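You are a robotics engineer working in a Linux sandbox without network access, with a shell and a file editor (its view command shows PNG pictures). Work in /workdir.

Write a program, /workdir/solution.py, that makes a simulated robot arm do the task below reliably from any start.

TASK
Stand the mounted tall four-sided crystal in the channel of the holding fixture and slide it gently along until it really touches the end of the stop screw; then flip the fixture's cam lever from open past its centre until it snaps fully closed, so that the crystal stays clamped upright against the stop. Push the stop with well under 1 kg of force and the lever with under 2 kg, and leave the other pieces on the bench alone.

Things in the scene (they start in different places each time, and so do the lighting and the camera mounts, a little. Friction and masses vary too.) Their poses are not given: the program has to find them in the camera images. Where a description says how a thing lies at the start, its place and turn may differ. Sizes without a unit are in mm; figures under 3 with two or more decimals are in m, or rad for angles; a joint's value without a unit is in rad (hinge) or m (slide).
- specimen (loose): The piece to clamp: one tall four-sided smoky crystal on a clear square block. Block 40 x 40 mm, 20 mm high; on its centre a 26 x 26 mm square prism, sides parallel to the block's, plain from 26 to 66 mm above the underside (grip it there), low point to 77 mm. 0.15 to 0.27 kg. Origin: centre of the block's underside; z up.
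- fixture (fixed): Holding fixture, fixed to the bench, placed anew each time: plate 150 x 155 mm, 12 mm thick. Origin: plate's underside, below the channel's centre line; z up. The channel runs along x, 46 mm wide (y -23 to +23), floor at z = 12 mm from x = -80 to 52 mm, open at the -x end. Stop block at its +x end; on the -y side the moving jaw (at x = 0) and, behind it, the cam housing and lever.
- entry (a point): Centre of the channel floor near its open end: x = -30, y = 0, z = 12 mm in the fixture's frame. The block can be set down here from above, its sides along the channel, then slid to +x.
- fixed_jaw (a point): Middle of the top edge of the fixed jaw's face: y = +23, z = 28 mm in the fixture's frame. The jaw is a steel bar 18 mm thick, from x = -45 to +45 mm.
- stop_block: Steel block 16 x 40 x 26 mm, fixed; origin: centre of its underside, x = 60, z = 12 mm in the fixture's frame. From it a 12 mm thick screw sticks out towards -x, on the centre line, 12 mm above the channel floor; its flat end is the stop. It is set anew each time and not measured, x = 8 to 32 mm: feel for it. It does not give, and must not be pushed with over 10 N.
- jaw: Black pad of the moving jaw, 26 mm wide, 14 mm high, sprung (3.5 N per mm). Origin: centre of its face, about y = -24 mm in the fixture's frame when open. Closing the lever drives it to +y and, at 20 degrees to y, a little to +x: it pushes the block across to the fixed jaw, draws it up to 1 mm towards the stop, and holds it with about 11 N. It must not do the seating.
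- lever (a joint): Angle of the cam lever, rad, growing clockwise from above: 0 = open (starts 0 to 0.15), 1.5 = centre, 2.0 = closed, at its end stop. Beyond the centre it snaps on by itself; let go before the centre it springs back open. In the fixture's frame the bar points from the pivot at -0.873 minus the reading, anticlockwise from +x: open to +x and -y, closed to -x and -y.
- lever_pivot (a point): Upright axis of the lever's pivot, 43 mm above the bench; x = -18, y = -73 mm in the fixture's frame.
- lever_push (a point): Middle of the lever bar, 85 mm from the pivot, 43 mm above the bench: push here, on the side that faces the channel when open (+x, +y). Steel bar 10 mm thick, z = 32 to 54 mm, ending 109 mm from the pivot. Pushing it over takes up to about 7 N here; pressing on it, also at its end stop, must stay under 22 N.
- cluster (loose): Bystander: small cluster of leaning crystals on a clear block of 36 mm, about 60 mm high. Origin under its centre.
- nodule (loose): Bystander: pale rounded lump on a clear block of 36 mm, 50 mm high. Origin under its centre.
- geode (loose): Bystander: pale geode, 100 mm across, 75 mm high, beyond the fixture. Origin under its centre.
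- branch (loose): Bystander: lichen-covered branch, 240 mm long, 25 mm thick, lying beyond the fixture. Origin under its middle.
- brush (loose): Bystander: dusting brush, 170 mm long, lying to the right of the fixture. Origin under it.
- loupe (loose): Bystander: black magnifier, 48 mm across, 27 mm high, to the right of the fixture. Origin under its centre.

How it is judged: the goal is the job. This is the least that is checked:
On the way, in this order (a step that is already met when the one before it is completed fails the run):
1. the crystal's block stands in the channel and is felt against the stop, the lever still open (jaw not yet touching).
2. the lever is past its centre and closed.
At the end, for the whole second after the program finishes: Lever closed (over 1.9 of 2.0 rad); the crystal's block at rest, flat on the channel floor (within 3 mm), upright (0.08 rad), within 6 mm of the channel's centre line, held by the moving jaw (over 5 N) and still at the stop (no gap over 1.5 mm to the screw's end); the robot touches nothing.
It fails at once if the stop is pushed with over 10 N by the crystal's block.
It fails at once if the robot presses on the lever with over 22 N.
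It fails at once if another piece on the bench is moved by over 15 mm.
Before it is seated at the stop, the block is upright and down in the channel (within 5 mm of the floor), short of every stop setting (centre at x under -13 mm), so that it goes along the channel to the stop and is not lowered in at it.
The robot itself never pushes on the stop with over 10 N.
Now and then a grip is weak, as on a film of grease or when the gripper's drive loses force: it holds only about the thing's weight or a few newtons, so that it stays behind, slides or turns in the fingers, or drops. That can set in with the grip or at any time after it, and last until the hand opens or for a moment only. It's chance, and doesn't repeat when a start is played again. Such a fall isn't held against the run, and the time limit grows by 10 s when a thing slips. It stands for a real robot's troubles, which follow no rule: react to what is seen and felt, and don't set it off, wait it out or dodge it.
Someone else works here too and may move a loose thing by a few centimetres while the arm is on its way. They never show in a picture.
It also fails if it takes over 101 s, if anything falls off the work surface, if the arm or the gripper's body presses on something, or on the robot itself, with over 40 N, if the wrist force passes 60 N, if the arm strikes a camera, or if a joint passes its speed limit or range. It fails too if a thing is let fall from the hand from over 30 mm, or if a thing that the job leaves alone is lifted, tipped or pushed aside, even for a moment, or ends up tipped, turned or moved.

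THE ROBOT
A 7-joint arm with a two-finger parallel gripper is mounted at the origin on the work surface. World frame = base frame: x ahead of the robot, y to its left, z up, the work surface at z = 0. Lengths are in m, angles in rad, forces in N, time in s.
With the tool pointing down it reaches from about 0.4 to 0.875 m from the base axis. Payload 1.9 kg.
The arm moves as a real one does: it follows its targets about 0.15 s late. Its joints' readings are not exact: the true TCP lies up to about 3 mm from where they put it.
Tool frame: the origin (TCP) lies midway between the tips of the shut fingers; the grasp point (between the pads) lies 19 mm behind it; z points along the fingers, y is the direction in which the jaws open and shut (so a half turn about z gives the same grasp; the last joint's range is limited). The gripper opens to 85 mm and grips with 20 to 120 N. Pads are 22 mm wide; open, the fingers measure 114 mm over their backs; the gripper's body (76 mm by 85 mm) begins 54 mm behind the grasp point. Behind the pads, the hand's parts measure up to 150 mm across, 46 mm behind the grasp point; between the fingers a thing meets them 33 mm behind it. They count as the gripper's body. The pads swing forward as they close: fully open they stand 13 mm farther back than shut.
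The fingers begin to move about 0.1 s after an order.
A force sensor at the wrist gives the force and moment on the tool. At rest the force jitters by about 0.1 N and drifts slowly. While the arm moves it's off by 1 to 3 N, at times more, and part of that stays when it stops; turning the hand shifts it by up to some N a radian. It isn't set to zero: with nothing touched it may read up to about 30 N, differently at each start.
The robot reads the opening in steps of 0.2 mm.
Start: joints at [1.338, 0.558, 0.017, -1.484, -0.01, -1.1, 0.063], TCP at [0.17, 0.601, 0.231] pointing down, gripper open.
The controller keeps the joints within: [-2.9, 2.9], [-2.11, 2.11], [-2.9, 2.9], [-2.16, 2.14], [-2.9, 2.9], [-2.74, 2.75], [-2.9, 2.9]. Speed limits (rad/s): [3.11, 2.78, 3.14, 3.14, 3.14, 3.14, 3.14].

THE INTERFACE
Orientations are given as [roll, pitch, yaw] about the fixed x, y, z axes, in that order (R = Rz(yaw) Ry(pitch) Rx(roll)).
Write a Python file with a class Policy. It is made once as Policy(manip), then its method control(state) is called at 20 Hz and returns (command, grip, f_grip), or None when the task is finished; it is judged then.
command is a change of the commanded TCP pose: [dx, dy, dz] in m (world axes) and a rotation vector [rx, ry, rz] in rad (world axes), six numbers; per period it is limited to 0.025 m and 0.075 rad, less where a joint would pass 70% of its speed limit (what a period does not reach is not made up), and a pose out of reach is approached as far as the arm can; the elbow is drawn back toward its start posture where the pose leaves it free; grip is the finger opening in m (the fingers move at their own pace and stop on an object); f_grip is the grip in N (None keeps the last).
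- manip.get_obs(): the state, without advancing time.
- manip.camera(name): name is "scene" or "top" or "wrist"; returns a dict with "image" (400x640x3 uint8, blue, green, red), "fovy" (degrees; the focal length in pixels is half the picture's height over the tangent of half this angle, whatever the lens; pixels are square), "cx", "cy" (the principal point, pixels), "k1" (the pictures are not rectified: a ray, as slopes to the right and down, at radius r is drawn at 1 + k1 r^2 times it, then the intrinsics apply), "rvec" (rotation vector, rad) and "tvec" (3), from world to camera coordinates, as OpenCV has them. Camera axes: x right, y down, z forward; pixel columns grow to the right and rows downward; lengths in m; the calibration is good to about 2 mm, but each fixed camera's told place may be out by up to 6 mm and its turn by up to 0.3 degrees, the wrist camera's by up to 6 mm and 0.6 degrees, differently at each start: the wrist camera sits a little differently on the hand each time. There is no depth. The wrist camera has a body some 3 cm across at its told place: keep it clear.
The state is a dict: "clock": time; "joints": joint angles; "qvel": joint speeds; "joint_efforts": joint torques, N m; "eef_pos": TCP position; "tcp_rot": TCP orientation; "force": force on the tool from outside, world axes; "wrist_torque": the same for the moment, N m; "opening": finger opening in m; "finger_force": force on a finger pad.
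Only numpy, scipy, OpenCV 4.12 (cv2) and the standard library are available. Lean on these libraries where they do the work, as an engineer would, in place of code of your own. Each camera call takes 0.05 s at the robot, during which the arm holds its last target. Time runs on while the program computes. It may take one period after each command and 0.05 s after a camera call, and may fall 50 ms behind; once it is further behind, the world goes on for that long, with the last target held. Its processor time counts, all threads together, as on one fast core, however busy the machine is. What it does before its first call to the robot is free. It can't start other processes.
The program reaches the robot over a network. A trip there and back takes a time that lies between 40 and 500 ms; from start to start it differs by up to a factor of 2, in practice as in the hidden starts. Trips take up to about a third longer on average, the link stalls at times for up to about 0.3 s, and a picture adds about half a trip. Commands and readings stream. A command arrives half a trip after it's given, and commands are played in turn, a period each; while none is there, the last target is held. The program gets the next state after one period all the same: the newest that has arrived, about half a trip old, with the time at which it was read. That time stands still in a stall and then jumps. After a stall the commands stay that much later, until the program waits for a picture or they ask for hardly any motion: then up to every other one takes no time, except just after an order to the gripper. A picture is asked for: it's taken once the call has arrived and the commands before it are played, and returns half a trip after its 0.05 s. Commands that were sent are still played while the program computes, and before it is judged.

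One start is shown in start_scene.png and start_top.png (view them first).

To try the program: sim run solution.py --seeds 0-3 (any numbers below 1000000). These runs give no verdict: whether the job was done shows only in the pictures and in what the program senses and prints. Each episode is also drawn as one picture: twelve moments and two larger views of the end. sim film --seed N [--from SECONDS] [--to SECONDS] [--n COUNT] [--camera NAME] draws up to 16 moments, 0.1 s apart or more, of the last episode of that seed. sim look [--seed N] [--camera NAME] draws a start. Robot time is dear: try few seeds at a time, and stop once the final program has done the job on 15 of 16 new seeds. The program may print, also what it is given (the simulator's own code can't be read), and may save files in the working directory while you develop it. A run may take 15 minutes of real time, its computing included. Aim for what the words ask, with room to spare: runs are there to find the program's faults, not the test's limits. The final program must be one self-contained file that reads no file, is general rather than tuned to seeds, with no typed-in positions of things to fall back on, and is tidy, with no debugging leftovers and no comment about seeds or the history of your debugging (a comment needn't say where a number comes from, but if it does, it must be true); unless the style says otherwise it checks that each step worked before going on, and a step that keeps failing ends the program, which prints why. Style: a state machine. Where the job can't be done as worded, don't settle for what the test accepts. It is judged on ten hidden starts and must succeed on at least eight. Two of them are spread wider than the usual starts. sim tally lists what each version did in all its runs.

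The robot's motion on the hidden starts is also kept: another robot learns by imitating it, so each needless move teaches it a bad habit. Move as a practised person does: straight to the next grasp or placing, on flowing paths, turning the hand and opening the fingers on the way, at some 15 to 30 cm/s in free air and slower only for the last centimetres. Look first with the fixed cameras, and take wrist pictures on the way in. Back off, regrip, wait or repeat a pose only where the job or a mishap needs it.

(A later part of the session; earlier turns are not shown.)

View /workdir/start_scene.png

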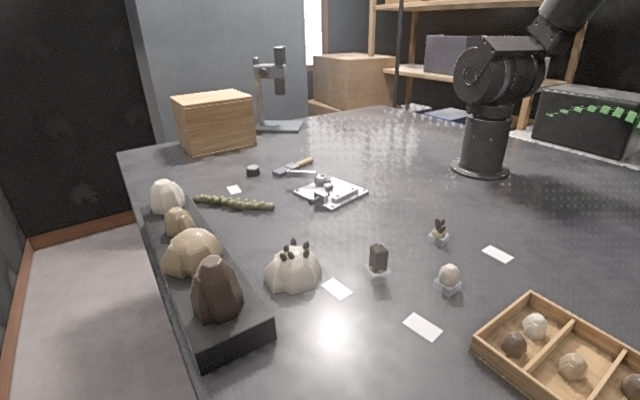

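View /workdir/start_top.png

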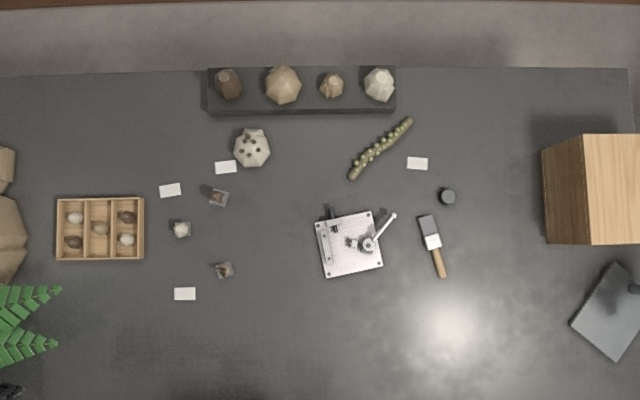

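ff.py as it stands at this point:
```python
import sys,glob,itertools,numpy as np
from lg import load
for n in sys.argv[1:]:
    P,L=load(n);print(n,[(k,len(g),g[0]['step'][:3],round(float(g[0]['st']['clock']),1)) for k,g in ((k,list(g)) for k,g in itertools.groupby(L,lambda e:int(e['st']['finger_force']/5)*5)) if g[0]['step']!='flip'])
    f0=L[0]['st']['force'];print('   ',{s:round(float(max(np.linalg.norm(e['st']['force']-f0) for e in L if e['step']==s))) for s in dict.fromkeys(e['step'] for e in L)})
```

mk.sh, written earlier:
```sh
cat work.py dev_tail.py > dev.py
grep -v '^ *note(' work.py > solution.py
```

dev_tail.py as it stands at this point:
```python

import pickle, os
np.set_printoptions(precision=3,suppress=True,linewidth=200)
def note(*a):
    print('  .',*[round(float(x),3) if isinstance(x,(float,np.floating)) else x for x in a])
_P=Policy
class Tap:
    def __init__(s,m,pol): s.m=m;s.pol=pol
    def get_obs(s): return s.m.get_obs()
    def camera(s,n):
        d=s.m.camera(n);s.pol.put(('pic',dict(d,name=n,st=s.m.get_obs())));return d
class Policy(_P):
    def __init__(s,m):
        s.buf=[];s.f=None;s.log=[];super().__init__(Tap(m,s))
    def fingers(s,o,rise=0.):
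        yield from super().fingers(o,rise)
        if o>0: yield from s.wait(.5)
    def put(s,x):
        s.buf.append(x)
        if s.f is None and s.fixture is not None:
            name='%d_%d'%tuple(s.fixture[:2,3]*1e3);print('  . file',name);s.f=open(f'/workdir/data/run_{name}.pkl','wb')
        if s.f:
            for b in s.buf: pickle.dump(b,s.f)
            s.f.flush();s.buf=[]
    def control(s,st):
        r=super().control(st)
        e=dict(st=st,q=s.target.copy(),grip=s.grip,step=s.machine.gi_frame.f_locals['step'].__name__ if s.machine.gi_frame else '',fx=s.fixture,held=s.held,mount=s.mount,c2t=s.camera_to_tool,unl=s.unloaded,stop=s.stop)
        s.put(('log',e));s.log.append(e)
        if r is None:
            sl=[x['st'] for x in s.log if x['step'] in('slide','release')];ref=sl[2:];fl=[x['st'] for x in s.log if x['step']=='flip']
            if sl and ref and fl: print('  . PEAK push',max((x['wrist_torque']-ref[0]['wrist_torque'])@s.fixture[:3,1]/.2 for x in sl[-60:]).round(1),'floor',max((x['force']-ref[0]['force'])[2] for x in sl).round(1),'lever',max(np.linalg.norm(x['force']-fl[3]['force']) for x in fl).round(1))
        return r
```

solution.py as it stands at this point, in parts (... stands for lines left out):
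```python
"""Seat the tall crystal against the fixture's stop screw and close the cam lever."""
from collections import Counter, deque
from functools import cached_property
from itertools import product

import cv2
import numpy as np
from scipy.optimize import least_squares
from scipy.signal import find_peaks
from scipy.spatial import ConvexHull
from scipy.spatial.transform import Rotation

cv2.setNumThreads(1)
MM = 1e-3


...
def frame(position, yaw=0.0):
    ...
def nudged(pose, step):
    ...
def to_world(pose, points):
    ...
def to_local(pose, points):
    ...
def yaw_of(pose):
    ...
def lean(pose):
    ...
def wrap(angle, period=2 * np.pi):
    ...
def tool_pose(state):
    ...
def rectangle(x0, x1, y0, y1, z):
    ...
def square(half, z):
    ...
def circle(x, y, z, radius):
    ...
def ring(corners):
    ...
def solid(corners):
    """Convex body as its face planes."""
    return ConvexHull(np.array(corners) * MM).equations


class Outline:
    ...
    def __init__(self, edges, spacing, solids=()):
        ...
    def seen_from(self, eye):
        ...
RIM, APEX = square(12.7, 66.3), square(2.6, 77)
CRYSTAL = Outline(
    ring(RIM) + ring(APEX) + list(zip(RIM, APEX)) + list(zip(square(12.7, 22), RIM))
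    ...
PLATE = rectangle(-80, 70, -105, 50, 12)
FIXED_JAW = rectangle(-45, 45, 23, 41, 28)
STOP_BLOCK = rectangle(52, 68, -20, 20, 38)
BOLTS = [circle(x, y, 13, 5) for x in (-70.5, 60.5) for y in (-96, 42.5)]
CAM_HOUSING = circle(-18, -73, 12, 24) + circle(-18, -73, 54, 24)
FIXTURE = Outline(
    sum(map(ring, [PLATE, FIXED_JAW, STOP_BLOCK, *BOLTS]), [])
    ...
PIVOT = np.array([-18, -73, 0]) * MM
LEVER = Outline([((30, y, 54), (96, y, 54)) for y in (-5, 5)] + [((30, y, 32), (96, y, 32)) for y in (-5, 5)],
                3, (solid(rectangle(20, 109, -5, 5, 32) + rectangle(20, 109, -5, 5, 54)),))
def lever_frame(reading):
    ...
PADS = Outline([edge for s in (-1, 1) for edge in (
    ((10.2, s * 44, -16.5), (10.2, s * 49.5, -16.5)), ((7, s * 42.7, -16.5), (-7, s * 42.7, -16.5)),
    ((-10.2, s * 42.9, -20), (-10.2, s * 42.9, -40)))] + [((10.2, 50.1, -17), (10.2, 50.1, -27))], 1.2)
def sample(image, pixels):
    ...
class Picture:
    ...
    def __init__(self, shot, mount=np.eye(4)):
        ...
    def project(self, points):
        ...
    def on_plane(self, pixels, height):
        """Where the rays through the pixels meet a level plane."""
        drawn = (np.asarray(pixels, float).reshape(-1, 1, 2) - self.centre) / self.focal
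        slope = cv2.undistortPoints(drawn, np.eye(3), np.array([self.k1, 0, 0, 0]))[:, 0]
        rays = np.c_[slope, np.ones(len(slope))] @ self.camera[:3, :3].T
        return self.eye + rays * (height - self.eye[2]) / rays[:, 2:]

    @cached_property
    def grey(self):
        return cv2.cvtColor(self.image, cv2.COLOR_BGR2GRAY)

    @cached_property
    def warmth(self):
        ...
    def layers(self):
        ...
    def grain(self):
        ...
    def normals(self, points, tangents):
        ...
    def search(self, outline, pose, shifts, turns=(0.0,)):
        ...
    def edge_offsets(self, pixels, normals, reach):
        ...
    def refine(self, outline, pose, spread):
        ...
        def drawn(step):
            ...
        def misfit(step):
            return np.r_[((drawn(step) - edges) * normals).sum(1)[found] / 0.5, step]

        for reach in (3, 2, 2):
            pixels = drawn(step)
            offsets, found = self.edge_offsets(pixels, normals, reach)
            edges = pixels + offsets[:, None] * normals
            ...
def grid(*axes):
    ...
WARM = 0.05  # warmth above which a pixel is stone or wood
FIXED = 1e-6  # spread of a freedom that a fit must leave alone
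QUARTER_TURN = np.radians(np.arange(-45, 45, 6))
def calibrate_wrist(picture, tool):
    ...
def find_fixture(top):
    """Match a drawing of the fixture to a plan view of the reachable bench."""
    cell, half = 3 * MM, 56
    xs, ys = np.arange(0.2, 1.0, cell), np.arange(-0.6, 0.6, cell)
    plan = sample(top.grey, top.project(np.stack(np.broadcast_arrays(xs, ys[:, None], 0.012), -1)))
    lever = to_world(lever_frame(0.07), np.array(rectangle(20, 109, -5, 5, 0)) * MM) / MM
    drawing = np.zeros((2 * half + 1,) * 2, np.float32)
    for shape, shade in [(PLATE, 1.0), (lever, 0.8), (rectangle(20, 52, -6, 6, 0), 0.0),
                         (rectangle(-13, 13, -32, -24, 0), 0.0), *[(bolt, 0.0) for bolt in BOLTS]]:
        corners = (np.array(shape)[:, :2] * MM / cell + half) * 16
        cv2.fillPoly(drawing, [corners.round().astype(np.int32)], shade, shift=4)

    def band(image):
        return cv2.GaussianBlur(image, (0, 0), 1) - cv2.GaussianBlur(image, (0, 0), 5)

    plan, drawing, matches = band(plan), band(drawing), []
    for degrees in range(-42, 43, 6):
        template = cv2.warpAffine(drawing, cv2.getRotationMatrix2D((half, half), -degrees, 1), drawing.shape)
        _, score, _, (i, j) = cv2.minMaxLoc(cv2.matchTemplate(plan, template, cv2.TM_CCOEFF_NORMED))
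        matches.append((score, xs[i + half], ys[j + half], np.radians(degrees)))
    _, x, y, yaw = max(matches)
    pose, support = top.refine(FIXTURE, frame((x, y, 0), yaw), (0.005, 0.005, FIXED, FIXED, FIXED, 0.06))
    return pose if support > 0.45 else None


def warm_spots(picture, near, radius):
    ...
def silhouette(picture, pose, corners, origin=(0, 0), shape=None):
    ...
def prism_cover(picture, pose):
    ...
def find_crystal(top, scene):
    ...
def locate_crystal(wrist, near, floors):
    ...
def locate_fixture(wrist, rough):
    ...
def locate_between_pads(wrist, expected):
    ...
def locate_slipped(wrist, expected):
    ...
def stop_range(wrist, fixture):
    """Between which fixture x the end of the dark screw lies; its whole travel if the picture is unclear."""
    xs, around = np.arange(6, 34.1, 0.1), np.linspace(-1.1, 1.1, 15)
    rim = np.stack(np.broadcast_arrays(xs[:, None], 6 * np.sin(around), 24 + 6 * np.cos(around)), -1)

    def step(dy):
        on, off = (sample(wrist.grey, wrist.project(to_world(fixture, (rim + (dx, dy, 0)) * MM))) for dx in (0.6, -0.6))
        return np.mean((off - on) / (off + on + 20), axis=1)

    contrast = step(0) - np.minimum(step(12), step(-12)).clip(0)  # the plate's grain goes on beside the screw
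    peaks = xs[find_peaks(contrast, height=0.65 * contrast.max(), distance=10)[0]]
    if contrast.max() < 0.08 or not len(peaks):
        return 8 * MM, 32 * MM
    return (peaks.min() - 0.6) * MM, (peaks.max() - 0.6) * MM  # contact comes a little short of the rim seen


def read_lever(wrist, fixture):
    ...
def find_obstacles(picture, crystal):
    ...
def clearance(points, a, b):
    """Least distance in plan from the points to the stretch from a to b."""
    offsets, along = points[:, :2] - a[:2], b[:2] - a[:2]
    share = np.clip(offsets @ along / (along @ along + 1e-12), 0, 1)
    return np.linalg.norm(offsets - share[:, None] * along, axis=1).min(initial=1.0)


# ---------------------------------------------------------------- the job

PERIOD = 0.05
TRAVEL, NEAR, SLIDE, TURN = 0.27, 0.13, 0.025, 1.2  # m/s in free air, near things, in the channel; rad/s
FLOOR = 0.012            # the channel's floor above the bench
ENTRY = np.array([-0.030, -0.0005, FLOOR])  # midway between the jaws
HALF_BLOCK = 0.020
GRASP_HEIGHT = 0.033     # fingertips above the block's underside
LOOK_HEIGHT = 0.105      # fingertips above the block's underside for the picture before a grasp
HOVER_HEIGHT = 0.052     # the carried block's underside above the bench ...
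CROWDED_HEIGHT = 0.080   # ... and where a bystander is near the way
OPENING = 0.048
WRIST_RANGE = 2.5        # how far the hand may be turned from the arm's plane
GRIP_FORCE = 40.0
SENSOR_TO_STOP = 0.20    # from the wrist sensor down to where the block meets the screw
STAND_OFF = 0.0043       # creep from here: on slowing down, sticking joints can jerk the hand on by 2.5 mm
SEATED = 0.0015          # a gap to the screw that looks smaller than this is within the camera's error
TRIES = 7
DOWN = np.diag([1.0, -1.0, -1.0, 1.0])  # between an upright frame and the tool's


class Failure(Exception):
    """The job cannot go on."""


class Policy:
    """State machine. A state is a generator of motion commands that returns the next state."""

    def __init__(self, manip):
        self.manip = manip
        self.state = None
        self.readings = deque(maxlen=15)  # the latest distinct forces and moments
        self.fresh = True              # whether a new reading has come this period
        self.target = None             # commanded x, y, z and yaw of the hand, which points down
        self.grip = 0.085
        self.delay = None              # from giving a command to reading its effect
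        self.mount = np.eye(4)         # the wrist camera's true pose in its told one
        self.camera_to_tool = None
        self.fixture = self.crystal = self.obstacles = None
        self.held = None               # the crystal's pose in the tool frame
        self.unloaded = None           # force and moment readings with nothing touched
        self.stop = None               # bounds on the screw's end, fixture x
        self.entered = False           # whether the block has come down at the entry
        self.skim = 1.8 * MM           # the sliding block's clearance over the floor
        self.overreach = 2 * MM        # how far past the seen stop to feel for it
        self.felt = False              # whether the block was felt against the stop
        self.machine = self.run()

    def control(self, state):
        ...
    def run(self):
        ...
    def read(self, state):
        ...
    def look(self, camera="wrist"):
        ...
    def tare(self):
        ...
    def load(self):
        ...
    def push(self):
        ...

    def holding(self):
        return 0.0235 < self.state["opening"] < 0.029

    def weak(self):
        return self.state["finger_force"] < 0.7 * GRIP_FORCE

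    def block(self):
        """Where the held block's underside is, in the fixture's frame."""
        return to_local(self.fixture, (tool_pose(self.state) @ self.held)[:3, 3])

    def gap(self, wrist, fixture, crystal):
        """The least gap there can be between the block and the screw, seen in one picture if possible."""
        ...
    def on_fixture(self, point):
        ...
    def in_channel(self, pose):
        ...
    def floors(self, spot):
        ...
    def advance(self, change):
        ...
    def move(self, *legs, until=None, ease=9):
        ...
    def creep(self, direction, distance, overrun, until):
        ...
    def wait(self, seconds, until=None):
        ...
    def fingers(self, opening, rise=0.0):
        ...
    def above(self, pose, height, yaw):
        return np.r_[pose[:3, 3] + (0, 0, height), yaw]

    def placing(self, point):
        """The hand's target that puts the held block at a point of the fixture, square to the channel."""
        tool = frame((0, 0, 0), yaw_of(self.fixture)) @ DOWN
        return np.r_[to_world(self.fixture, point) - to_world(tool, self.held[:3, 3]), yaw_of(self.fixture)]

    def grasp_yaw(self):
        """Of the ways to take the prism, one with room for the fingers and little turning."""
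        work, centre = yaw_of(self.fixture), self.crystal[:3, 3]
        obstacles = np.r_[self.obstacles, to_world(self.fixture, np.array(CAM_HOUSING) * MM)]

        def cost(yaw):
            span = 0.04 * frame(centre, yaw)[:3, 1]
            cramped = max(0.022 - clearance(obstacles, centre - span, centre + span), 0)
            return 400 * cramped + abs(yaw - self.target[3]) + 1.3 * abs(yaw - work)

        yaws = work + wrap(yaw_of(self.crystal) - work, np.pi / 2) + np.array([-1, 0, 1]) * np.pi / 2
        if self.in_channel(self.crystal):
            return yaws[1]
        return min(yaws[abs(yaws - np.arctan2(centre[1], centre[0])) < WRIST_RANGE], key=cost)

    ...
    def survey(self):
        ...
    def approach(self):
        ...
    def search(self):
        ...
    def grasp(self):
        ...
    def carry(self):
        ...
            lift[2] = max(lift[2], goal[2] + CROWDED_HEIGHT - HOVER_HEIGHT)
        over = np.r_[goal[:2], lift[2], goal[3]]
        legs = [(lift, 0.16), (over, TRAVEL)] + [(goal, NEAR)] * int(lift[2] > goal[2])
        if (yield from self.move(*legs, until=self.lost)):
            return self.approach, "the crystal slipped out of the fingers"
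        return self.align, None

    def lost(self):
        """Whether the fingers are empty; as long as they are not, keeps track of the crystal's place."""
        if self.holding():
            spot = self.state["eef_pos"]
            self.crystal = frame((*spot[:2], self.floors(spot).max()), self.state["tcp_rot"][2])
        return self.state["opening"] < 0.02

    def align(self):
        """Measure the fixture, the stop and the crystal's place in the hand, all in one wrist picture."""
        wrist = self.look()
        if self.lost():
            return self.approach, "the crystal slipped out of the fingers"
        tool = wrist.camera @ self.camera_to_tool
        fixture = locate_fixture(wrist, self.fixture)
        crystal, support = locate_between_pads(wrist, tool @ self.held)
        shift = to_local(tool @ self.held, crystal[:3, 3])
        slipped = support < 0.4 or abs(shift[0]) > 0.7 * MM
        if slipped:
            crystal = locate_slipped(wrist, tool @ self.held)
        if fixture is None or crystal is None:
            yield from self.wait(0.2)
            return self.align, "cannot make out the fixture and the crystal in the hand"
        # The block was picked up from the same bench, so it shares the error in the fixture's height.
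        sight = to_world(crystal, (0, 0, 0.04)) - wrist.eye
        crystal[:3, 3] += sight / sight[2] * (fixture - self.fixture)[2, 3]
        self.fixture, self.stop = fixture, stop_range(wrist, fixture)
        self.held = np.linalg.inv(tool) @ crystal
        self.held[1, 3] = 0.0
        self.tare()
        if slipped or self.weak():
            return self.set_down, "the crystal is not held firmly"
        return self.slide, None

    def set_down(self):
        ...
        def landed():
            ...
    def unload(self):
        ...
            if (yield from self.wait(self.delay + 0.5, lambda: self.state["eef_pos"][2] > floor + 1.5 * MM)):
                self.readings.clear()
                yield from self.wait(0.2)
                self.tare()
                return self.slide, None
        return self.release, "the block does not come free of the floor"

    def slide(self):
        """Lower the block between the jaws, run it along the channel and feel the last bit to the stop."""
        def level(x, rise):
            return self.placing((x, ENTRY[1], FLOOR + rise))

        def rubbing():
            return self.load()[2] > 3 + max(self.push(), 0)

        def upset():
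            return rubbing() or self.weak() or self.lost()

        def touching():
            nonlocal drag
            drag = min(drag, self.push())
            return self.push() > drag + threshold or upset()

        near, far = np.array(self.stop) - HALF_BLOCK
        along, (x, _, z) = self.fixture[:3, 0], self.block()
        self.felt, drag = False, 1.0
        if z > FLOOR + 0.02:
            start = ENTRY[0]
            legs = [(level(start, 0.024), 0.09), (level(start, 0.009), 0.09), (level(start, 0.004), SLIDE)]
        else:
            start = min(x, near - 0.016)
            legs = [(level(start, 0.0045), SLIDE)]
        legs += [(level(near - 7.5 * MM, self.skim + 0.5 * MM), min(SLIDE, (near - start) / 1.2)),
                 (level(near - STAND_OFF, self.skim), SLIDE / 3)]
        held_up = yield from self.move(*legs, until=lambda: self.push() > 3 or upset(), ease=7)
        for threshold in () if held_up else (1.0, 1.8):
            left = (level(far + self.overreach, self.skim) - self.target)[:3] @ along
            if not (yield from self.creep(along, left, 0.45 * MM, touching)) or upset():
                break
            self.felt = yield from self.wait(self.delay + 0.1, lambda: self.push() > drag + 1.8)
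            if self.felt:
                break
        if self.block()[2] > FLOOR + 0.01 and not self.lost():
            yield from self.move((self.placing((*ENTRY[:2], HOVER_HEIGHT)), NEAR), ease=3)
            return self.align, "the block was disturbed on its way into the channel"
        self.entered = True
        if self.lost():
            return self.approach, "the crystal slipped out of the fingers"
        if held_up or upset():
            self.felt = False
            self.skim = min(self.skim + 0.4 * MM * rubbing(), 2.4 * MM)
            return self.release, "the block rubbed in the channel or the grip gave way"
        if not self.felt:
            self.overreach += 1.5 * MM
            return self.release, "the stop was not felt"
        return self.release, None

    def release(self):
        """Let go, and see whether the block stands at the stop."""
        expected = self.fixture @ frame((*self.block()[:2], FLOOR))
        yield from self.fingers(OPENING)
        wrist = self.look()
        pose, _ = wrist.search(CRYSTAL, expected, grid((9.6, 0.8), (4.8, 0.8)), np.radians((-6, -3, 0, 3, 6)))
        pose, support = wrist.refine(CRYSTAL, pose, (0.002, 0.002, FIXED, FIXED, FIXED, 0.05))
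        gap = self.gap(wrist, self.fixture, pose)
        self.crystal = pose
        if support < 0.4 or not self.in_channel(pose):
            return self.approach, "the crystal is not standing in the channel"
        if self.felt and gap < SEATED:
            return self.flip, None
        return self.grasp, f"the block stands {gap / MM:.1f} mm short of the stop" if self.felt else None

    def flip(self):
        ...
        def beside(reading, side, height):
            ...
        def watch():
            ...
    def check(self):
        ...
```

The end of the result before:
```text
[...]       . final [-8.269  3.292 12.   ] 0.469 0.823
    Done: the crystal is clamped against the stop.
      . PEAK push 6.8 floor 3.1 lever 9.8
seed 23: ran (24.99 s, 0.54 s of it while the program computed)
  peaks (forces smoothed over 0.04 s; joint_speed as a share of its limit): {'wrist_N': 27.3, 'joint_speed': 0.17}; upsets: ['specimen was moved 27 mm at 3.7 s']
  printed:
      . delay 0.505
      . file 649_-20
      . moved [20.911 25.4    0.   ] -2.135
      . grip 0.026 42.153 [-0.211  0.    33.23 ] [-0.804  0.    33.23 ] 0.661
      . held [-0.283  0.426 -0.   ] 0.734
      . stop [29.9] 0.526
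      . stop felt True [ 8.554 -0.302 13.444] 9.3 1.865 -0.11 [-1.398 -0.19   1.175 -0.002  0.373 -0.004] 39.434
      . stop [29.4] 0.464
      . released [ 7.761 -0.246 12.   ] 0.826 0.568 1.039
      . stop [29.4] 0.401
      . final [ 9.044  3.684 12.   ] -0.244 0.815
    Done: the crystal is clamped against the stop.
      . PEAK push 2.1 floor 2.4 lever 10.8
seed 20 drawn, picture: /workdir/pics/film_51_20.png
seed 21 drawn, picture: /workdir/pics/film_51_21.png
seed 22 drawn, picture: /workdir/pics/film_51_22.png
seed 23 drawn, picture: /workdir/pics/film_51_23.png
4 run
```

```bash
cd /workdir; python3 lg.py 649_-20 15 20.5 2 | cut -c1-200; python3 lg.py 628_-6 18 22 2 | cut -c1-200; cat lg.py
```

```text
slide 15.01 [ 9.22 -0.5  47.03] [ 8.58 -0.28 47.08] [ 0.44 -0.57 -0.17] [-0.1 -0.1] 25.5 39
slide 15.15 [ 9.31 -0.5  47.03] [ 8.74 -0.28 47.07] [ 0.63 -0.44 -0.33] [-0.11 -0.04] 25.5 39
slide 15.23 [ 9.4  -0.5  47.03] [ 8.84 -0.29 47.09] [ 0.64 -0.38 -0.18] [-0.09 -0.03] 25.5 39
slide 15.36 [ 9.48 -0.5  47.03] [ 8.96 -0.29 47.08] [ 0.47 -0.42 -0.17] [-0.12 -0.01] 25.5 39
slide 15.45 [ 9.57 -0.5  47.03] [ 9.07 -0.3  47.08] [ 0.52 -0.41  0.04] [-0.08 -0.07] 25.5 39
slide 15.57 [ 9.66 -0.5  47.03] [ 9.18 -0.28 47.07] [ 0.67 -0.16 -0.28] [-0.14 -0.07] 25.5 39
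slide 15.66 [ 9.75 -0.5  47.03] [ 9.26 -0.28 47.05] [ 0.41 -0.41 -0.08] [-0.08 -0.06] 25.5 39
slide 15.77 [ 9.84 -0.5  47.03] [ 9.34 -0.3  47.04] [ 0.42 -0.06 -0.26] [-0.08 -0.09] 25.5 39
slide 15.87 [ 9.93 -0.5  47.03] [ 9.42 -0.29 47.  ] [ 0.52 -0.32 -0.13] [-0.12 -0.03] 25.5 39
slide 15.97 [10.02 -0.5  47.03] [ 9.5  -0.31 46.99] [ 0.32 -0.31  0.07] [-0.1  -0.07] 25.5 39
slide 16.07 [10.11 -0.5  47.03] [ 9.58 -0.27 46.96] [ 0.37 -0.52 -0.53] [-0.09  0.01] 25.5 39
slide 16.17 [10.2  -0.5  47.03] [ 9.65 -0.29 46.96] [ 0.48 -0.12 -0.33] [-0.08 -0.03] 25.5 39
slide 16.27 [10.29 -0.5  47.03] [ 9.72 -0.28 46.92] [ 0.47 -0.67 -0.2 ] [-0.12 -0.06] 25.5 39
slide 16.33 [10.38 -0.5  47.03] [ 9.76 -0.28 46.9 ] [ 0.65 -0.38 -0.12] [-0.1 -0. ] 25.5 39
slide 16.43 [10.46 -0.5  47.03] [ 9.83 -0.32 46.88] [ 0.62 -0.43 -0.14] [-0.14  0.01] 25.5 39
slide 16.56 [10.55 -0.5  47.03] [ 9.99 -0.28 46.84] [ 0.66 -0.5  -0.12] [-0.1  -0.04] 25.5 39
slide 16.67 [10.64 -0.5  47.03] [10.05 -0.3  46.77] [ 0.59 -0.26 -0.27] [-0.15 -0.08] 25.5 39
slide 16.73 [10.73 -0.5  47.03] [10.08 -0.28 46.75] [ 0.41 -0.34 -0.38] [-0.14 -0.05] 25.5 39
slide 16.86 [10.82 -0.5  47.03] [10.15 -0.3  46.72] [ 0.54 -0.63 -0.2 ] [-0.11  0.01] 25.5 39
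slide 16.97 [10.91 -0.5  47.03] [10.18 -0.29 46.69] [-0.04 -0.52  0.17] [-0.11  0.65] 25.5 39
slide 17.07 [10.95 -0.5  47.03] [10.23 -0.27 46.68] [-1.26 -0.07  0.95] [0.01 1.61] 25.5 39
relea 17.16 [10.95 -0.5  47.03] [10.18 -0.29 46.64] [-0.14 -0.28 -0.07] [-0.03  0.28] 25.5 39
relea 17.21 [10.95 -0.5  47.03] [10.19 -0.28 46.64] [-0.51 -0.53  0.53] [-0.12  0.85] 25.5 39
relea 17.35 [10.95 -0.5  47.03] [10.04 -0.25 46.61] [ 0.46 -0.29 -0.26] [-0.13 -0.06] 25.5 39
relea 17.40 [10.95 -0.5  47.03] [ 9.97 -0.27 46.6 ] [ 0.51 -0.58 -0.06] [-0.11 -0.05] 25.5 39
relea 17.53 [10.95 -0.5  47.03] [ 9.94 -0.29 46.62] [ 0.63 -0.45  2.39] [-0.1  -0.08] 31.5 0
relea 17.66 [10.95 -0.5  47.03] [ 9.9  -0.35 46.6 ] [ 0.61 -0.48  2.42] [-0.12 -0.02] 47.7 0
relea 17.76 [10.95 -0.5  47.03] [ 9.9  -0.32 46.58] [ 0.29 -0.42  2.14] [-0.11 -0.05] 48.0 0
relea 17.81 [10.95 -0.5  47.03] [ 9.93 -0.31 46.58] [ 0.35 -0.39  2.27] [-0.13 -0.05] 48.0 0
relea 17.86 [10.95 -0.5  47.03] [ 9.93 -0.27 46.55] [ 0.43 -0.4   2.21] [-0.12 -0.09] 48.0 0
flip 18.04 [10.95 -0.5  47.19] [11.2  -0.32 47.12] [-0.15 -0.02  0.18] [ 0.06 -0.06] 48.0 0
flip 18.67 [10.95 -0.5  49.77] [11.35 -0.28 47.04] [-0.21 -0.07  0.02] [ 0.04 -0.04] 48.0 0
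flip 18.75 [10.95 -0.5  58.17] [11.34 -0.32 47.05] [-0.01  0.26  0.13] [ 0.   -0.04] 48.0 0
flip 18.82 [10.95 -0.5  72.4 ] [11.35 -0.31 47.07] [-0.12  0.03  0.07] [ 0.03 -0.09] 48.0 0
flip 18.96 [11.5  -1.73 87.91] [11.35 -0.28 47.07] [-0.19  0.13  0.02] [ 0.   -0.03] 48.0 0
flip 19.07 [14.62 -8.8  98.16] [11.5  -0.29 47.93] [ 0.19  0.01 -0.3 ] [ 0.03 -0.06] 48.0 0
flip 19.17 [ 21.58 -24.58 100.32] [10.21 -0.34 51.05] [ 0.16 -0.57  0.  ] [ 0.03 -0.1 ] 48.0 0
flip 19.27 [ 31.13 -46.2   97.06] [ 9.19 -0.01 59.48] [ 0.06 -0.33 -0.67] [0.06 0.05] 48.0 0
flip 19.36 [ 41.21 -69.05  92.66] [10.39 -0.03 72.91] [-0.37  0.21 -0.52] [ 0.05 -0.01] 48.0 0
flip 19.43 [ 50.74 -90.69  87.85] [11.89 -1.35 85.11] [0.19 0.78 0.93] [0.26 0.03] 48.0 0
flip 19.56 [  57.58 -106.57   81.1 ] [ 17.15 -10.    99.79] [0.16 1.12 1.08] [0.28 0.08] 48.0 0
flip 19.64 [  60.44 -113.87   71.45] [ 23.44 -22.42 104.47] [0.52 0.21 1.1 ] [0.25 0.06] 38.5 0
flip 19.76 [  60.62 -115.4    59.86] [ 34.01 -47.03 102.86] [ 0.5   0.71 -0.67] [ 0.07 -0.03] 20.9 0
flip 19.86 [  59.87 -116.02   48.5 ] [ 43.07 -69.94  97.61] [-0.95 -0.56 -0.59] [ 0.03 -0.04] 5.9 0
flip 19.97 [  57.4  -118.1    40.22] [ 52.41 -92.91  91.26] [1.38 0.04 0.8 ] [-0.15 -0.09] 0.0 0
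flip 20.03 [  52.55 -122.36   36.5 ] [  56.83 -103.97   86.39] [-0.14  0.02 -0.99] [-0.27 -0.11] 0.0 0
flip 20.12 [  46.41 -128.12   35.86] [  58.88 -112.73   77.06] [ 0.38  1.04 -0.18] [-0.27 -0.17] 0.0 0
flip 20.26 [  40.2  -134.05   35.86] [  60.51 -115.52   61.12] [-0.79  0.42 -0.66] [-0.01 -0.04] 0.0 0
flip 20.34 [  33.79 -139.54   35.86] [  62.94 -115.83   52.98] [ 0.33 -0.96 -0.56] [0.06 0.03] 0.0 0
flip 20.47 [  26.89 -144.38   35.86] [  60.87 -117.28   42.59] [ 1.55  0.38 -0.02] [ 0.12 -0.17] 0.0 0
slide 18.07 [-7.84 -0.5  46.74] [-8.19 -0.3  46.93] [-2.2   0.34  0.57] [0.21 1.68] 25.5 39
slide 18.18 [-7.84 -0.5  46.74] [-8.23 -0.3  46.92] [-1.2   0.28 -0.1 ] [-0.04  0.48] 25.5 39
slide 18.26 [-7.84 -0.5  46.74] [-8.21 -0.29 46.91] [-1.21  0.39  0.18] [0.05 0.79] 25.5 39
slide 18.38 [-7.84 -0.5  46.74] [-8.2 -0.3 46.9] [-1.59  0.28  0.52] [0.08 1.22] 25.5 39
relea 18.47 [-7.84 -0.5  46.74] [-8.11 -0.3  47.11] [-3.25  0.11 -1.39] [-0.06  3.58] 25.5 39
relea 18.59 [-7.84 -0.5  46.74] [-8.09 -0.27 47.09] [-4.07 -0.02 -1.22] [-0.24  4.19] 25.5 39
relea 18.69 [-7.84 -0.5  46.74] [-8.1  -0.28 47.07] [-4.55 -0.14 -0.26] [-0.43  4.59] 25.5 39
relea 18.79 [-7.84 -0.5  46.74] [-8.04 -0.33 47.11] [-4.9   1.42  0.44] [1.39 5.27] 25.5 40
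relea 18.89 [-7.84 -0.5  46.74] [-8.   -0.31 47.09] [-6.78  0.69  0.82] [0.53 6.76] 25.5 40
relea 18.90 [-7.84 -0.5  46.74] [-8.02 -0.3  47.09] [-6.6   0.53  1.01] [0.41 6.81] 25.5 40
relea 19.02 [-7.84 -0.5  46.74] [-7.2  -0.21 47.41] [-0.13 -0.05  2.66] [0.06 0.02] 40.0 0
relea 19.12 [-7.84 -0.5  46.74] [-7.21 -0.14 47.39] [-0.69  0.01  2.38] [0.   0.09] 48.0 0
relea 19.22 [-7.84 -0.5  46.74] [-7.19 -0.09 47.39] [-0.59  0.35  2.39] [0.02 0.14] 48.0 0
flip 19.99 [-7.84 -0.5  47.65] [-6.74 -0.75 47.36] [-0.38 -0.02 -0.1 ] [-0.04  0.04] 48.0 0
flip 20.07 [-7.84 -0.5  52.93] [-6.74 -0.79 47.38] [-0.03 -0.2  -0.1 ] [-0.02  0.08] 48.0 0
flip 20.19 [-7.84 -0.5  64.7 ] [-6.48 -0.79 47.39] [-0.09 -0.11 -0.48] [-0.05  0.07] 48.0 0
flip 20.29 [-7.72 -0.7  80.63] [-6.43 -0.78 47.37] [-0.17 -0.04 -0.1 ] [-0.04  0.1 ] 48.0 0
flip 20.37 [-5.78 -3.89 94.45] [-6.43 -0.79 47.36] [-0.13 -0.1  -0.38] [0.04 0.08] 48.0 0
flip 20.42 [  0.51 -14.28 100.97] [-6.45 -0.77 47.36] [-0.39 -0.09 -0.44] [-0.02  0.07] 48.0 0
flip 20.59 [ 11.16 -31.86 100.21] [-7.46 -0.74 49.36] [ 0.39 -0.02 -0.91] [-0.05 -0.01] 48.0 0
flip 20.64 [ 23.63 -52.43  96.41] [-9.06 -0.65 52.84] [ 0.65 -0.73 -0.08] [-0.03  0.04] 48.0 0
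flip 20.71 [ 36.21 -73.21  92.41] [-11.08  -0.56  60.23] [ 0.23  0.3  -1.13] [-0.    0.01] 48.0 0
flip 20.87 [ 48.1  -92.88  87.98] [-8.39 -0.83 86.14] [-0.9   0.4  -0.21] [0.07 0.05] 48.0 0
flip 21.00 [  56.67 -107.33   81.5 ] [ -1.4   -7.99 100.02] [-0.89  0.53 -0.89] [0.24 0.15] 48.0 0
flip 21.10 [  60.3  -113.98   71.98] [  6.41 -19.96 105.04] [ 0.38  0.31 -1.52] [0.17 0.16] 36.1 0
flip 21.18 [  60.62 -115.4    60.41] [ 13.22 -31.57 104.58] [ 1.03 -0.28  0.02] [0.16 0.2 ] 24.6 0
flip 21.30 [  59.87 -116.02   49.05] [ 27.27 -55.95  99.4 ] [ 0.78  1.22 -1.43] [0.04 0.05] 5.9 0
flip 21.38 [  57.4  -118.1    40.77] [ 36.17 -71.58  95.8 ] [ 0.8  -0.62  0.87] [0.02 0.04] 0.0 0
flip 21.47 [  52.55 -122.36   37.05] [ 46.6  -89.74  91.17] [ 0.65 -2.02  0.16] [-0.24 -0.03] 0.0 0
flip 21.57 [  46.41 -128.12   36.41] [  55.82 -106.23   83.74] [ 0.79 -1.38  0.25] [-0.27 -0.08] 0.0 0
flip 21.70 [  40.2  -134.05   36.41] [  58.16 -114.24   70.77] [ 0.09 -0.88  1.01] [-0.15  0.13] 0.0 0
flip 21.79 [  33.79 -139.54   36.41] [  60.12 -115.34   60.34] [ 0.8  -1.31  0.01] [-0.06  0.  ] 0.0 0
flip 21.88 [  26.89 -144.38   36.41] [  62.55 -115.98   52.45] [-0.37 -1.09 -0.2 ] [-0.06  0.11] 0.0 0
flip 21.99 [  19.54 -148.5    36.41] [  61.05 -117.9    43.3 ] [ 0.29 -0.44 -0.1 ] [ 0.07 -0.1 ] 0.0 0
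import pickle,sys,numpy as np
def load(n):
    f=open(f'/workdir/data/run_{n}.pkl','rb');P=[];L=[]
    try:
        while 1:
            k,x=pickle.load(f);(P if k=='pic' else L).append(x)
    except EOFError: return P,L
if __name__=='__main__':
    P,L=load(sys.argv[1]);a,b,n=map(float,sys.argv[2:5]);fx=L[-1]['fx'];R=fx[:3,:3];o=fx[:3,3]*[1,1,0]
    np.set_printoptions(precision=2,suppress=True,linewidth=220)
    for e in L[::int(n)]:
        s=e['st']
        if a<=s['clock']<=b:
            u=e['unl'] if e['unl'] is not None else np.zeros(6)
            print(e['step'][:5],'%.2f'%s['clock'],(e['q'][:3]-o)@R*1e3,(s['eef_pos']-o)@R*1e3,(s['force']-u[:3])@R,((s['wrist_torque']-u[3:])@R)[:2]/.2,'%.1f %.0f'%(s['opening']*1e3,s['finger_force']),*([s['qvel']*100] if len(sys.argv)>5 else []))
```

```bash
cd /workdir; cat > t13.py <<'E'
import glob,os
from dev import *
from lg import load
for f in sorted(glob.glob('data/run_*'),key=os.path.getmtime):
    n=f[9:-4];P,L=load(n);seg=[];out=[]
    for e in L:
        if e['step']=='slide': seg.append(e)
        elif seg:
            B=np.array([to_local(x['fx'],(tool_pose(x['st'])@x['held'])[:3,3]) for x in seg])*1e3
            F=np.array([x['st']['force'][2]-x['unl'][2] for x in seg]);i=B[:,2].argmin()
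            out.append('min %.1f (x-end %.1f) end %.1f Fz %.1f'%(B[i,2]-12,B[i,0]-B[-1,0],B[-1,2]-12,F.max()));seg=[]
    print(n,' | '.join(out))
E
python3 t13.py; python3 ff.py 650_7
```

```text
538_-135 min -0.1 (x-end -32.2) end 0.9 Fz 22.9
472_52 min -0.1 (x-end -26.2) end 1.4 Fz 2.6
522_-8 min -0.0 (x-end -32.8) end 1.4 Fz 21.9
461_-58 min -0.0 (x-end -22.1) end 2.1 Fz 21.5 | min -0.0 (x-end -4.0) end 2.0 Fz 12.5
542_22 min -0.1 (x-end -25.5) end 1.6 Fz 50.5
605_-97 min -0.1 (x-end -33.6) end 1.7 Fz 47.2
586_100 min -0.1 (x-end -35.2) end 2.6 Fz 33.2 | min 0.0 (x-end -0.7) end 2.4 Fz 5.5 | min 0.0 (x-end -1.5) end 2.4 Fz 2.2 | min 0.0 (x-end -0.7) end 2.4 Fz 2.6
489_-57 min 0.7 (x-end -2.1) end 2.0 Fz 0.5
495_-3 min 0.7 (x-end -2.5) end 1.6 Fz 0.7
504_-127 min 0.2 (x-end -3.4) end 1.6 Fz 1.3
520_-1 min 0.4 (x-end -3.4) end 1.6 Fz 0.9
602_-77 min 0.3 (x-end -3.1) end 1.8 Fz 1.6
474_-15 min 1.0 (x-end -3.6) end 1.9 Fz 1.5
525_-81 min 0.9 (x-end -3.4) end 1.6 Fz 1.2
615_-161 min 0.8 (x-end -2.4) end 1.7 Fz 1.1
631_4 min 0.6 (x-end -2.2) end 1.8 Fz 0.1
577_-71 min 1.1 (x-end -2.7) end 2.4 Fz 0.7
551_-4 min 1.0 (x-end -30.1) end 1.8 Fz 2.2 | min 1.7 (x-end -26.7) end 1.8 Fz 1.0
638_30 
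649_-20 min 0.9 (x-end -2.0) end 1.5 Fz 1.0
563_-129 min 1.3 (x-end -3.2) end 2.0 Fz 1.2
628_-6 min 1.0 (x-end -2.4) end 2.0 Fz 1.3
650_7 min 1.5 (x-end -3.8) end 1.9 Fz 0.7
650_7 [(0, 74, 'app', 0.0), (40, 8, 'car', 6.0), (35, 1, 'car', 6.4), (30, 104, 'car', 6.4), (0, 21, 'rel', 12.2), (40, 155, 'unl', 14.3), (0, 95, 'rel', 22.0)]
    {'approach': 3, 'grasp': 2, 'carry': 15, 'set_down': 3, 'release': 4, 'unload': 2, 'slide': 3, 'flip': 10, 'check': 2, '': 1}
```

```bash
cd /workdir; cp work.py work_flat.py; python3 - <<'E'
s=open('work.py').read()
s=s.replace('''        along, (x, _, z) = self.fixture[:3, 0], self.block()
''','''        x, _, z = self.block()
''')
s=s.replace('''        for threshold in () if held_up else (1.0, 1.8):
            left = (level(far + self.overreach, self.skim) - self.target)[:3] @ along
            if not (yield from self.creep(along, left, 0.45 * MM, touching)) or upset():
''','''        end = level(far + self.overreach, self.skim - 1 * MM)  # at a creep the height is held closely
        along = (end - self.target)[:3] / np.linalg.norm((end - self.target)[:3])
        for threshold in () if held_up else (1.0, 1.8):
            if not (yield from self.creep(along, (end - self.target)[:3] @ along, 0.45 * MM, touching)) or upset():
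''')
open('work.py','w').write(s)
E
sh mk.sh; sim run dev.py --seeds 24-27 | grep -v -E "STATE|\. fixture|carry \[|lever 2|sighted"; python3 t13.py | tail -4
```

```text
seed 24: ran (26.73 s, 0.55 s of it while the program computed)
  peaks (forces smoothed over 0.04 s; joint_speed as a share of its limit): {'wrist_N': 10.83, 'joint_speed': 0.16}; upsets: ['specimen was moved 35 mm at 4.0 s']
  printed:
      . delay 0.588
      . file 526_-127
      . moved [-26.469 -14.513   0.   ] 1.053
      . grip 0.026 44.097 [-0.475  0.    33.523] [-0.58   0.    33.523] 0.576
      . held [ 0.015 -0.244  0.   ] 0.571
      . stop [29.4] 0.482
      . stop felt True [ 8.257 -0.32  13.149] 8.8 2.291 -0.188 [-2.451  0.122  1.102  0.095  0.458  0.015] 42.542
      . stop [28.4] 0.606
      . released [ 7.036 -0.209 12.   ] -0.43 0.513 0.764
      . lever 1.99 0.409
      . stop [28.6] 0.497
      . final [ 8.102  3.227 12.   ] -0.102 0.808
    Done: the crystal is clamped against the stop.
      . PEAK push 5.9 floor 3.6 lever 11.1
seed 25: ran (23.4 s, 0.53 s of it while the program computed)
  peaks (forces smoothed over 0.04 s; joint_speed as a share of its limit): {'wrist_N': 27.66, 'joint_speed': 0.18}
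  printed:
      . delay 0.452
      . file 620_-86
      . moved [8.615 5.059 0.   ] -2.527
      . grip 0.026 44.254 [-0.233 -0.    33.145] [-0.868  0.    33.145] 0.628
      . held [-0.609  0.565  0.   ] 0.45
      . stop [30.6] 0.43
      . stop felt True [ 9.006 -0.296 13.729] 10.0 1.942 -0.07 [-2.266 -0.036  0.059  0.01   0.4    0.017] 40.581
      . stop [30.] 0.551
      . released [ 8.411 -0.134 12.   ] 0.029 0.592 0.989
      . lever 1.99 0.401
      . stop [30.9] 0.448
      . final [ 9.986  3.531 12.   ] 0.314 0.744
    Done: the crystal is clamped against the stop.
      . PEAK push 4.2 floor 2.9 lever 11.7
seed 26: ran (26.67 s, 0.53 s of it while the program computed)
  peaks (forces smoothed over 0.04 s; joint_speed as a share of its limit): {'wrist_N': 9.69, 'joint_speed': 0.2}
  printed:
      . delay 0.611
      . file 558_31
      . moved [ 4.186  7.277 -0.   ] 0.115
      . grip 0.026 40.383 [ 0.785 -0.    34.023] [ 0.485  0.    34.023] 0.702
      . held [-0.147  0.702  0.   ] 0.571
      . stop [13.1] 0.291
      . stop felt True [-8.247 -0.333 13.201] -7.5 1.902 -0.097 [-1.939  0.087  0.558  0.007  0.382  0.009] 39.48
      . stop [12.7] 0.443
      . released [-8.411 -0.31  12.   ] -0.339 0.625 0.511
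      . stop [14.1] 0.293
      . final [-6.844  3.047 12.   ] 0.344 0.78
    Done: the crystal is clamped against the stop.
      . PEAK push 5.7 floor 2.1 lever 10.4
seed 27: ran (28.26 s, 0.52 s of it while the program computed)
  peaks (forces smoothed over 0.04 s; joint_speed as a share of its limit): {'wrist_N': 10.27, 'joint_speed': 0.18}; upsets: ['specimen was moved 32 mm at 3.7 s']
  printed:
      . delay 0.624
      . file 546_-165
      . moved [-33.217  27.146   0.   ] 2.49
      . grip 0.026 43.797 [-1.62   0.    33.387] [-2.207  0.    33.387] 0.569
      . held [0.277 0.144 0.   ] 0.641
      . stop [21.] 0.394
      . stop felt True [ 0.484 -0.274 12.993] 0.4 1.777 -0.079 [-1.972 -0.279  0.843  0.036  0.364  0.007] 42.842
      . stop [20.3] 0.503
      . released [-0.592 -0.342 12.   ] 0.52 0.661 0.292
      . stop [21.4] 0.537
      . final [ 0.756  3.704 12.   ] 0.044 0.747
    Done: the crystal is clamped against the stop.
      . PEAK push 5.0 floor 3.5 lever 10.6
seed 24 drawn, picture: /workdir/pics/film_55_24.png
seed 25 drawn, picture: /workdir/pics/film_55_25.png
seed 26 drawn, picture: /workdir/pics/film_55_26.png
seed 27 drawn, picture: /workdir/pics/film_55_27.png
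4 run
620_-86 min 0.8 (x-end -1.6) end 1.8 Fz 1.4
558_31 min 0.5 (x-end -2.9) end 1.2 Fz 0.8
526_-127 min 0.7 (x-end -2.6) end 1.2 Fz 1.0
546_-165 min 0.5 (x-end -3.7) end 1.0 Fz 0.8
```

```bash
cd /workdir; python3 - <<'E'
s=open('work.py').read()
a=s.index('    def slide(self):');b=s.index('    def release(self):')
s=s[:a]+'''    def slide(self):
        """Lower the block between the jaws and run it along the channel, just clear of the floor, to near the stop."""
        near = self.stop[0] - HALF_BLOCK
        x, _, z = self.block()
        if z > FLOOR + 0.02:
            start = ENTRY[0]
            legs = [(self.over_floor(start, rise), speed) for rise, speed in ((0.024, 0.09), (0.009, 0.09), (0.004, SLIDE))]
        else:
            start = min(x, near - 0.016)
            legs = [(self.over_floor(start, 0.0045), SLIDE)]
        legs += [(self.over_floor(near - 7.5 * MM, self.skim + 0.5 * MM), min(SLIDE, (near - start) / 1.2)),
                 (self.over_floor(near - STAND_OFF, self.skim), SLIDE / 3)]
        held_up = yield from self.move(*legs, until=lambda: self.push() > 3 or self.upset(), ease=7)
        if self.block()[2] > FLOOR + 0.01 and held_up and not self.lost():
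            yield from self.move((self.placing((*ENTRY[:2], HOVER_HEIGHT)), NEAR), ease=3)
            return self.align, "the block was disturbed on its way into the channel"
        self.entered, self.felt = True, False
        return self.after_upset() if held_up else (self.feel, None)

    def feel(self):
        """Creep on until the stop pushes back; a first light touch must hold or be confirmed by a firmer one."""
        def touching():
            nonlocal drag
            drag = min(drag, self.push())
            return self.push() > drag + threshold or self.upset()

        end = self.over_floor(self.stop[1] - HALF_BLOCK + self.overreach, self.skim - 1 * MM)
        along = (end - self.target)[:3] / np.linalg.norm((end - self.target)[:3])
        drag = 1.0
        for threshold in (LIGHT_TOUCH, FIRM_TOUCH):
            touched = yield from self.creep(along, (end - self.target)[:3] @ along, 0.45 * MM, touching)
            if touched and not self.upset():
                touched = yield from self.wait(self.delay + 0.1, lambda: self.push() > drag + FIRM_TOUCH)
                note("stop felt", touched, self.block() * 1e3, self.push(), drag, self.load(), self.state["finger_force"])
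                self.felt = touched and not self.upset()
            if self.upset():
                return self.after_upset()
            if self.felt:
                return self.release, None
        self.overreach += 1.5 * MM
        return self.release, "the stop was not felt"

    def after_upset(self):
        """The state to go on with, and why, when the run along the channel was cut short."""
        if self.lost():
            return self.approach, "the crystal slipped out of the fingers"
        if self.rubbing():
            self.skim = min(self.skim + 0.4 * MM, 2.6 * MM)
        return self.release, "the block rubbed in the channel or the grip gave way"

'''+s[b:]
s=s.replace('''    def block(self):''','''    def lost(self):
        """Whether the fingers are empty; as long as they are not, keeps track of the crystal's place."""
        if self.holding():
            spot = self.state["eef_pos"]
            self.crystal = frame((*spot[:2], self.floors(spot).max()), self.state["tcp_rot"][2])
        return self.state["opening"] < 0.02

    def rubbing(self):
        """Whether more bears up on the block than friction on the stop can account for."""
        return self.load()[2] > 3 + max(self.push(), 0)

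    def upset(self):
        return self.rubbing() or self.weak() or self.lost()

    def block(self):''')
a=s.rindex('    def lost(self):');b=s.index('    def align(self):')
s=s[:a]+s[b:]
s=s.replace('''    def grasp_yaw(self):''','''    def over_floor(self, x, rise):
        return self.placing((x, ENTRY[1], FLOOR + rise))

    def grasp_yaw(self):''')
s=s.replace('''            legs = [(self.over_floor(start, rise), speed) for rise, speed in ((0.024, 0.09), (0.009, 0.09), (0.004, SLIDE))]
''','''            legs = [(self.over_floor(start, 0.024), 0.09), (self.over_floor(start, 0.009), 0.09),
                    (self.over_floor(start, 0.004), SLIDE)]
''')
s=s.replace("SEATED =","LIGHT_TOUCH, FIRM_TOUCH = 1.0, 1.8  # N against the stop\nSEATED =")
s=s.replace("range(-42, 43, 6)","range(-60, 61, 6)")
s=s.replace('''        self.readings = deque(maxlen=15)  # the latest distinct forces and moments
''','''        self.readings = deque(maxlen=15)  # the latest forces and moments
''')
s=s.replace('''        on, off = (sample(wrist.grey, wrist.project(to_world(fixture, (rim + (dx, dy, 0)) * MM))) for dx in (0.6, -0.6))
''','''        on, off = (sample(wrist.grey, wrist.project(to_world(fixture, (rim + (dx, dy, 0)) * MM)))
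                   for dx in (0.6, -0.6))
''')
s=s.replace('''"""Seat the tall crystal against the fixture's stop screw and close the cam lever."""''','''"""Seat the tall crystal against the fixture's stop screw and close the cam lever.

States: survey, approach, grasp, carry, align, slide, feel, release, flip, check.
After a mishap only: search, set_down, unload.

The gripped block is run along the channel 1 to 2 mm clear of the floor and stands on it once it is let go at the
stop: dragged in the stiff grip it would jam, and the floor's friction would mask the touch of the stop.
"""''')
s=s.replace('"""State machine. A state is a generator of motion commands that returns the next state."""','"""State machine. A state is a generator of motion commands; it returns the next state and any trouble met."""')
open('work.py','w').write(s)
t=open('dev_tail.py').read().replace("in('slide','release')","in('slide','feel','release')");open('dev_tail.py','w').write(t)
E
sh mk.sh; awk 'length>120{print FILENAME": "FNR": "length}' solution.py; python3 -m pyflakes solution.py 2>&1 | head; python3 - <<'E'
import re,ast
s=open('/workdir/solution.py').read()
names=set(re.findall(r'^\s*def (\w+)',s,re.M))|set(re.findall(r'\b([A-Z][A-Z_]{2,})\b',s))|set(re.findall(r'self\.(\w+)',s))|{'Counter','deque','product','find_peaks','ConvexHull','Rotation','cached_property','least_squares'}
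print([n for n in names if len(re.findall(r'\b'+n+r'\b',s))<2])
E
cat t7.py | head -30; sed -n '/def feel/,/def release/p' solution.py
```

```text
['TM_CCOEFF_NORMED', 'MORPH_OPEN', 'INTER_LINEAR', 'control']
import pickle,glob,time
from dev import *
fs=sorted(glob.glob('data/start*'),key=lambda f:int(f.split('_')[1]))
for f in fs:
    d=pickle.load(open(f,'rb'));t=time.process_time();top=Picture(d['top'])
    c=find_crystal(top,Picture(d['scene']));o=find_obstacles(top,c);print(c[:2,3],np.degrees(yaw_of(c)),time.process_time()-t,clearance(o,c[:3,3],c[:3,3]))
    def feel(self):
        """Creep on until the stop pushes back; a first light touch must hold or be confirmed by a firmer one."""
        def touching():
            nonlocal drag
            drag = min(drag, self.push())
            return self.push() > drag + threshold or self.upset()

        end = self.over_floor(self.stop[1] - HALF_BLOCK + self.overreach, self.skim - 1 * MM)
        along = (end - self.target)[:3] / np.linalg.norm((end - self.target)[:3])
        drag = 1.0
        for threshold in (LIGHT_TOUCH, FIRM_TOUCH):
            touched = yield from self.creep(along, (end - self.target)[:3] @ along, 0.45 * MM, touching)
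            if touched and not self.upset():
                touched = yield from self.wait(self.delay + 0.1, lambda: self.push() > drag + FIRM_TOUCH)
                self.felt = touched and not self.upset()
            if self.upset():
                return self.after_upset()
            if self.felt:
                return self.release, None
        self.overreach += 1.5 * MM
        return self.release, "the stop was not felt"

    def after_upset(self):
        """The state to go on with, and why, when the run along the channel was cut short."""
        if self.lost():
            return self.approach, "the crystal slipped out of the fingers"
        if self.rubbing():
            self.skim = min(self.skim + 0.4 * MM, 2.6 * MM)
        return self.release, "the block rubbed in the channel or the grip gave way"

    def release(self):
```

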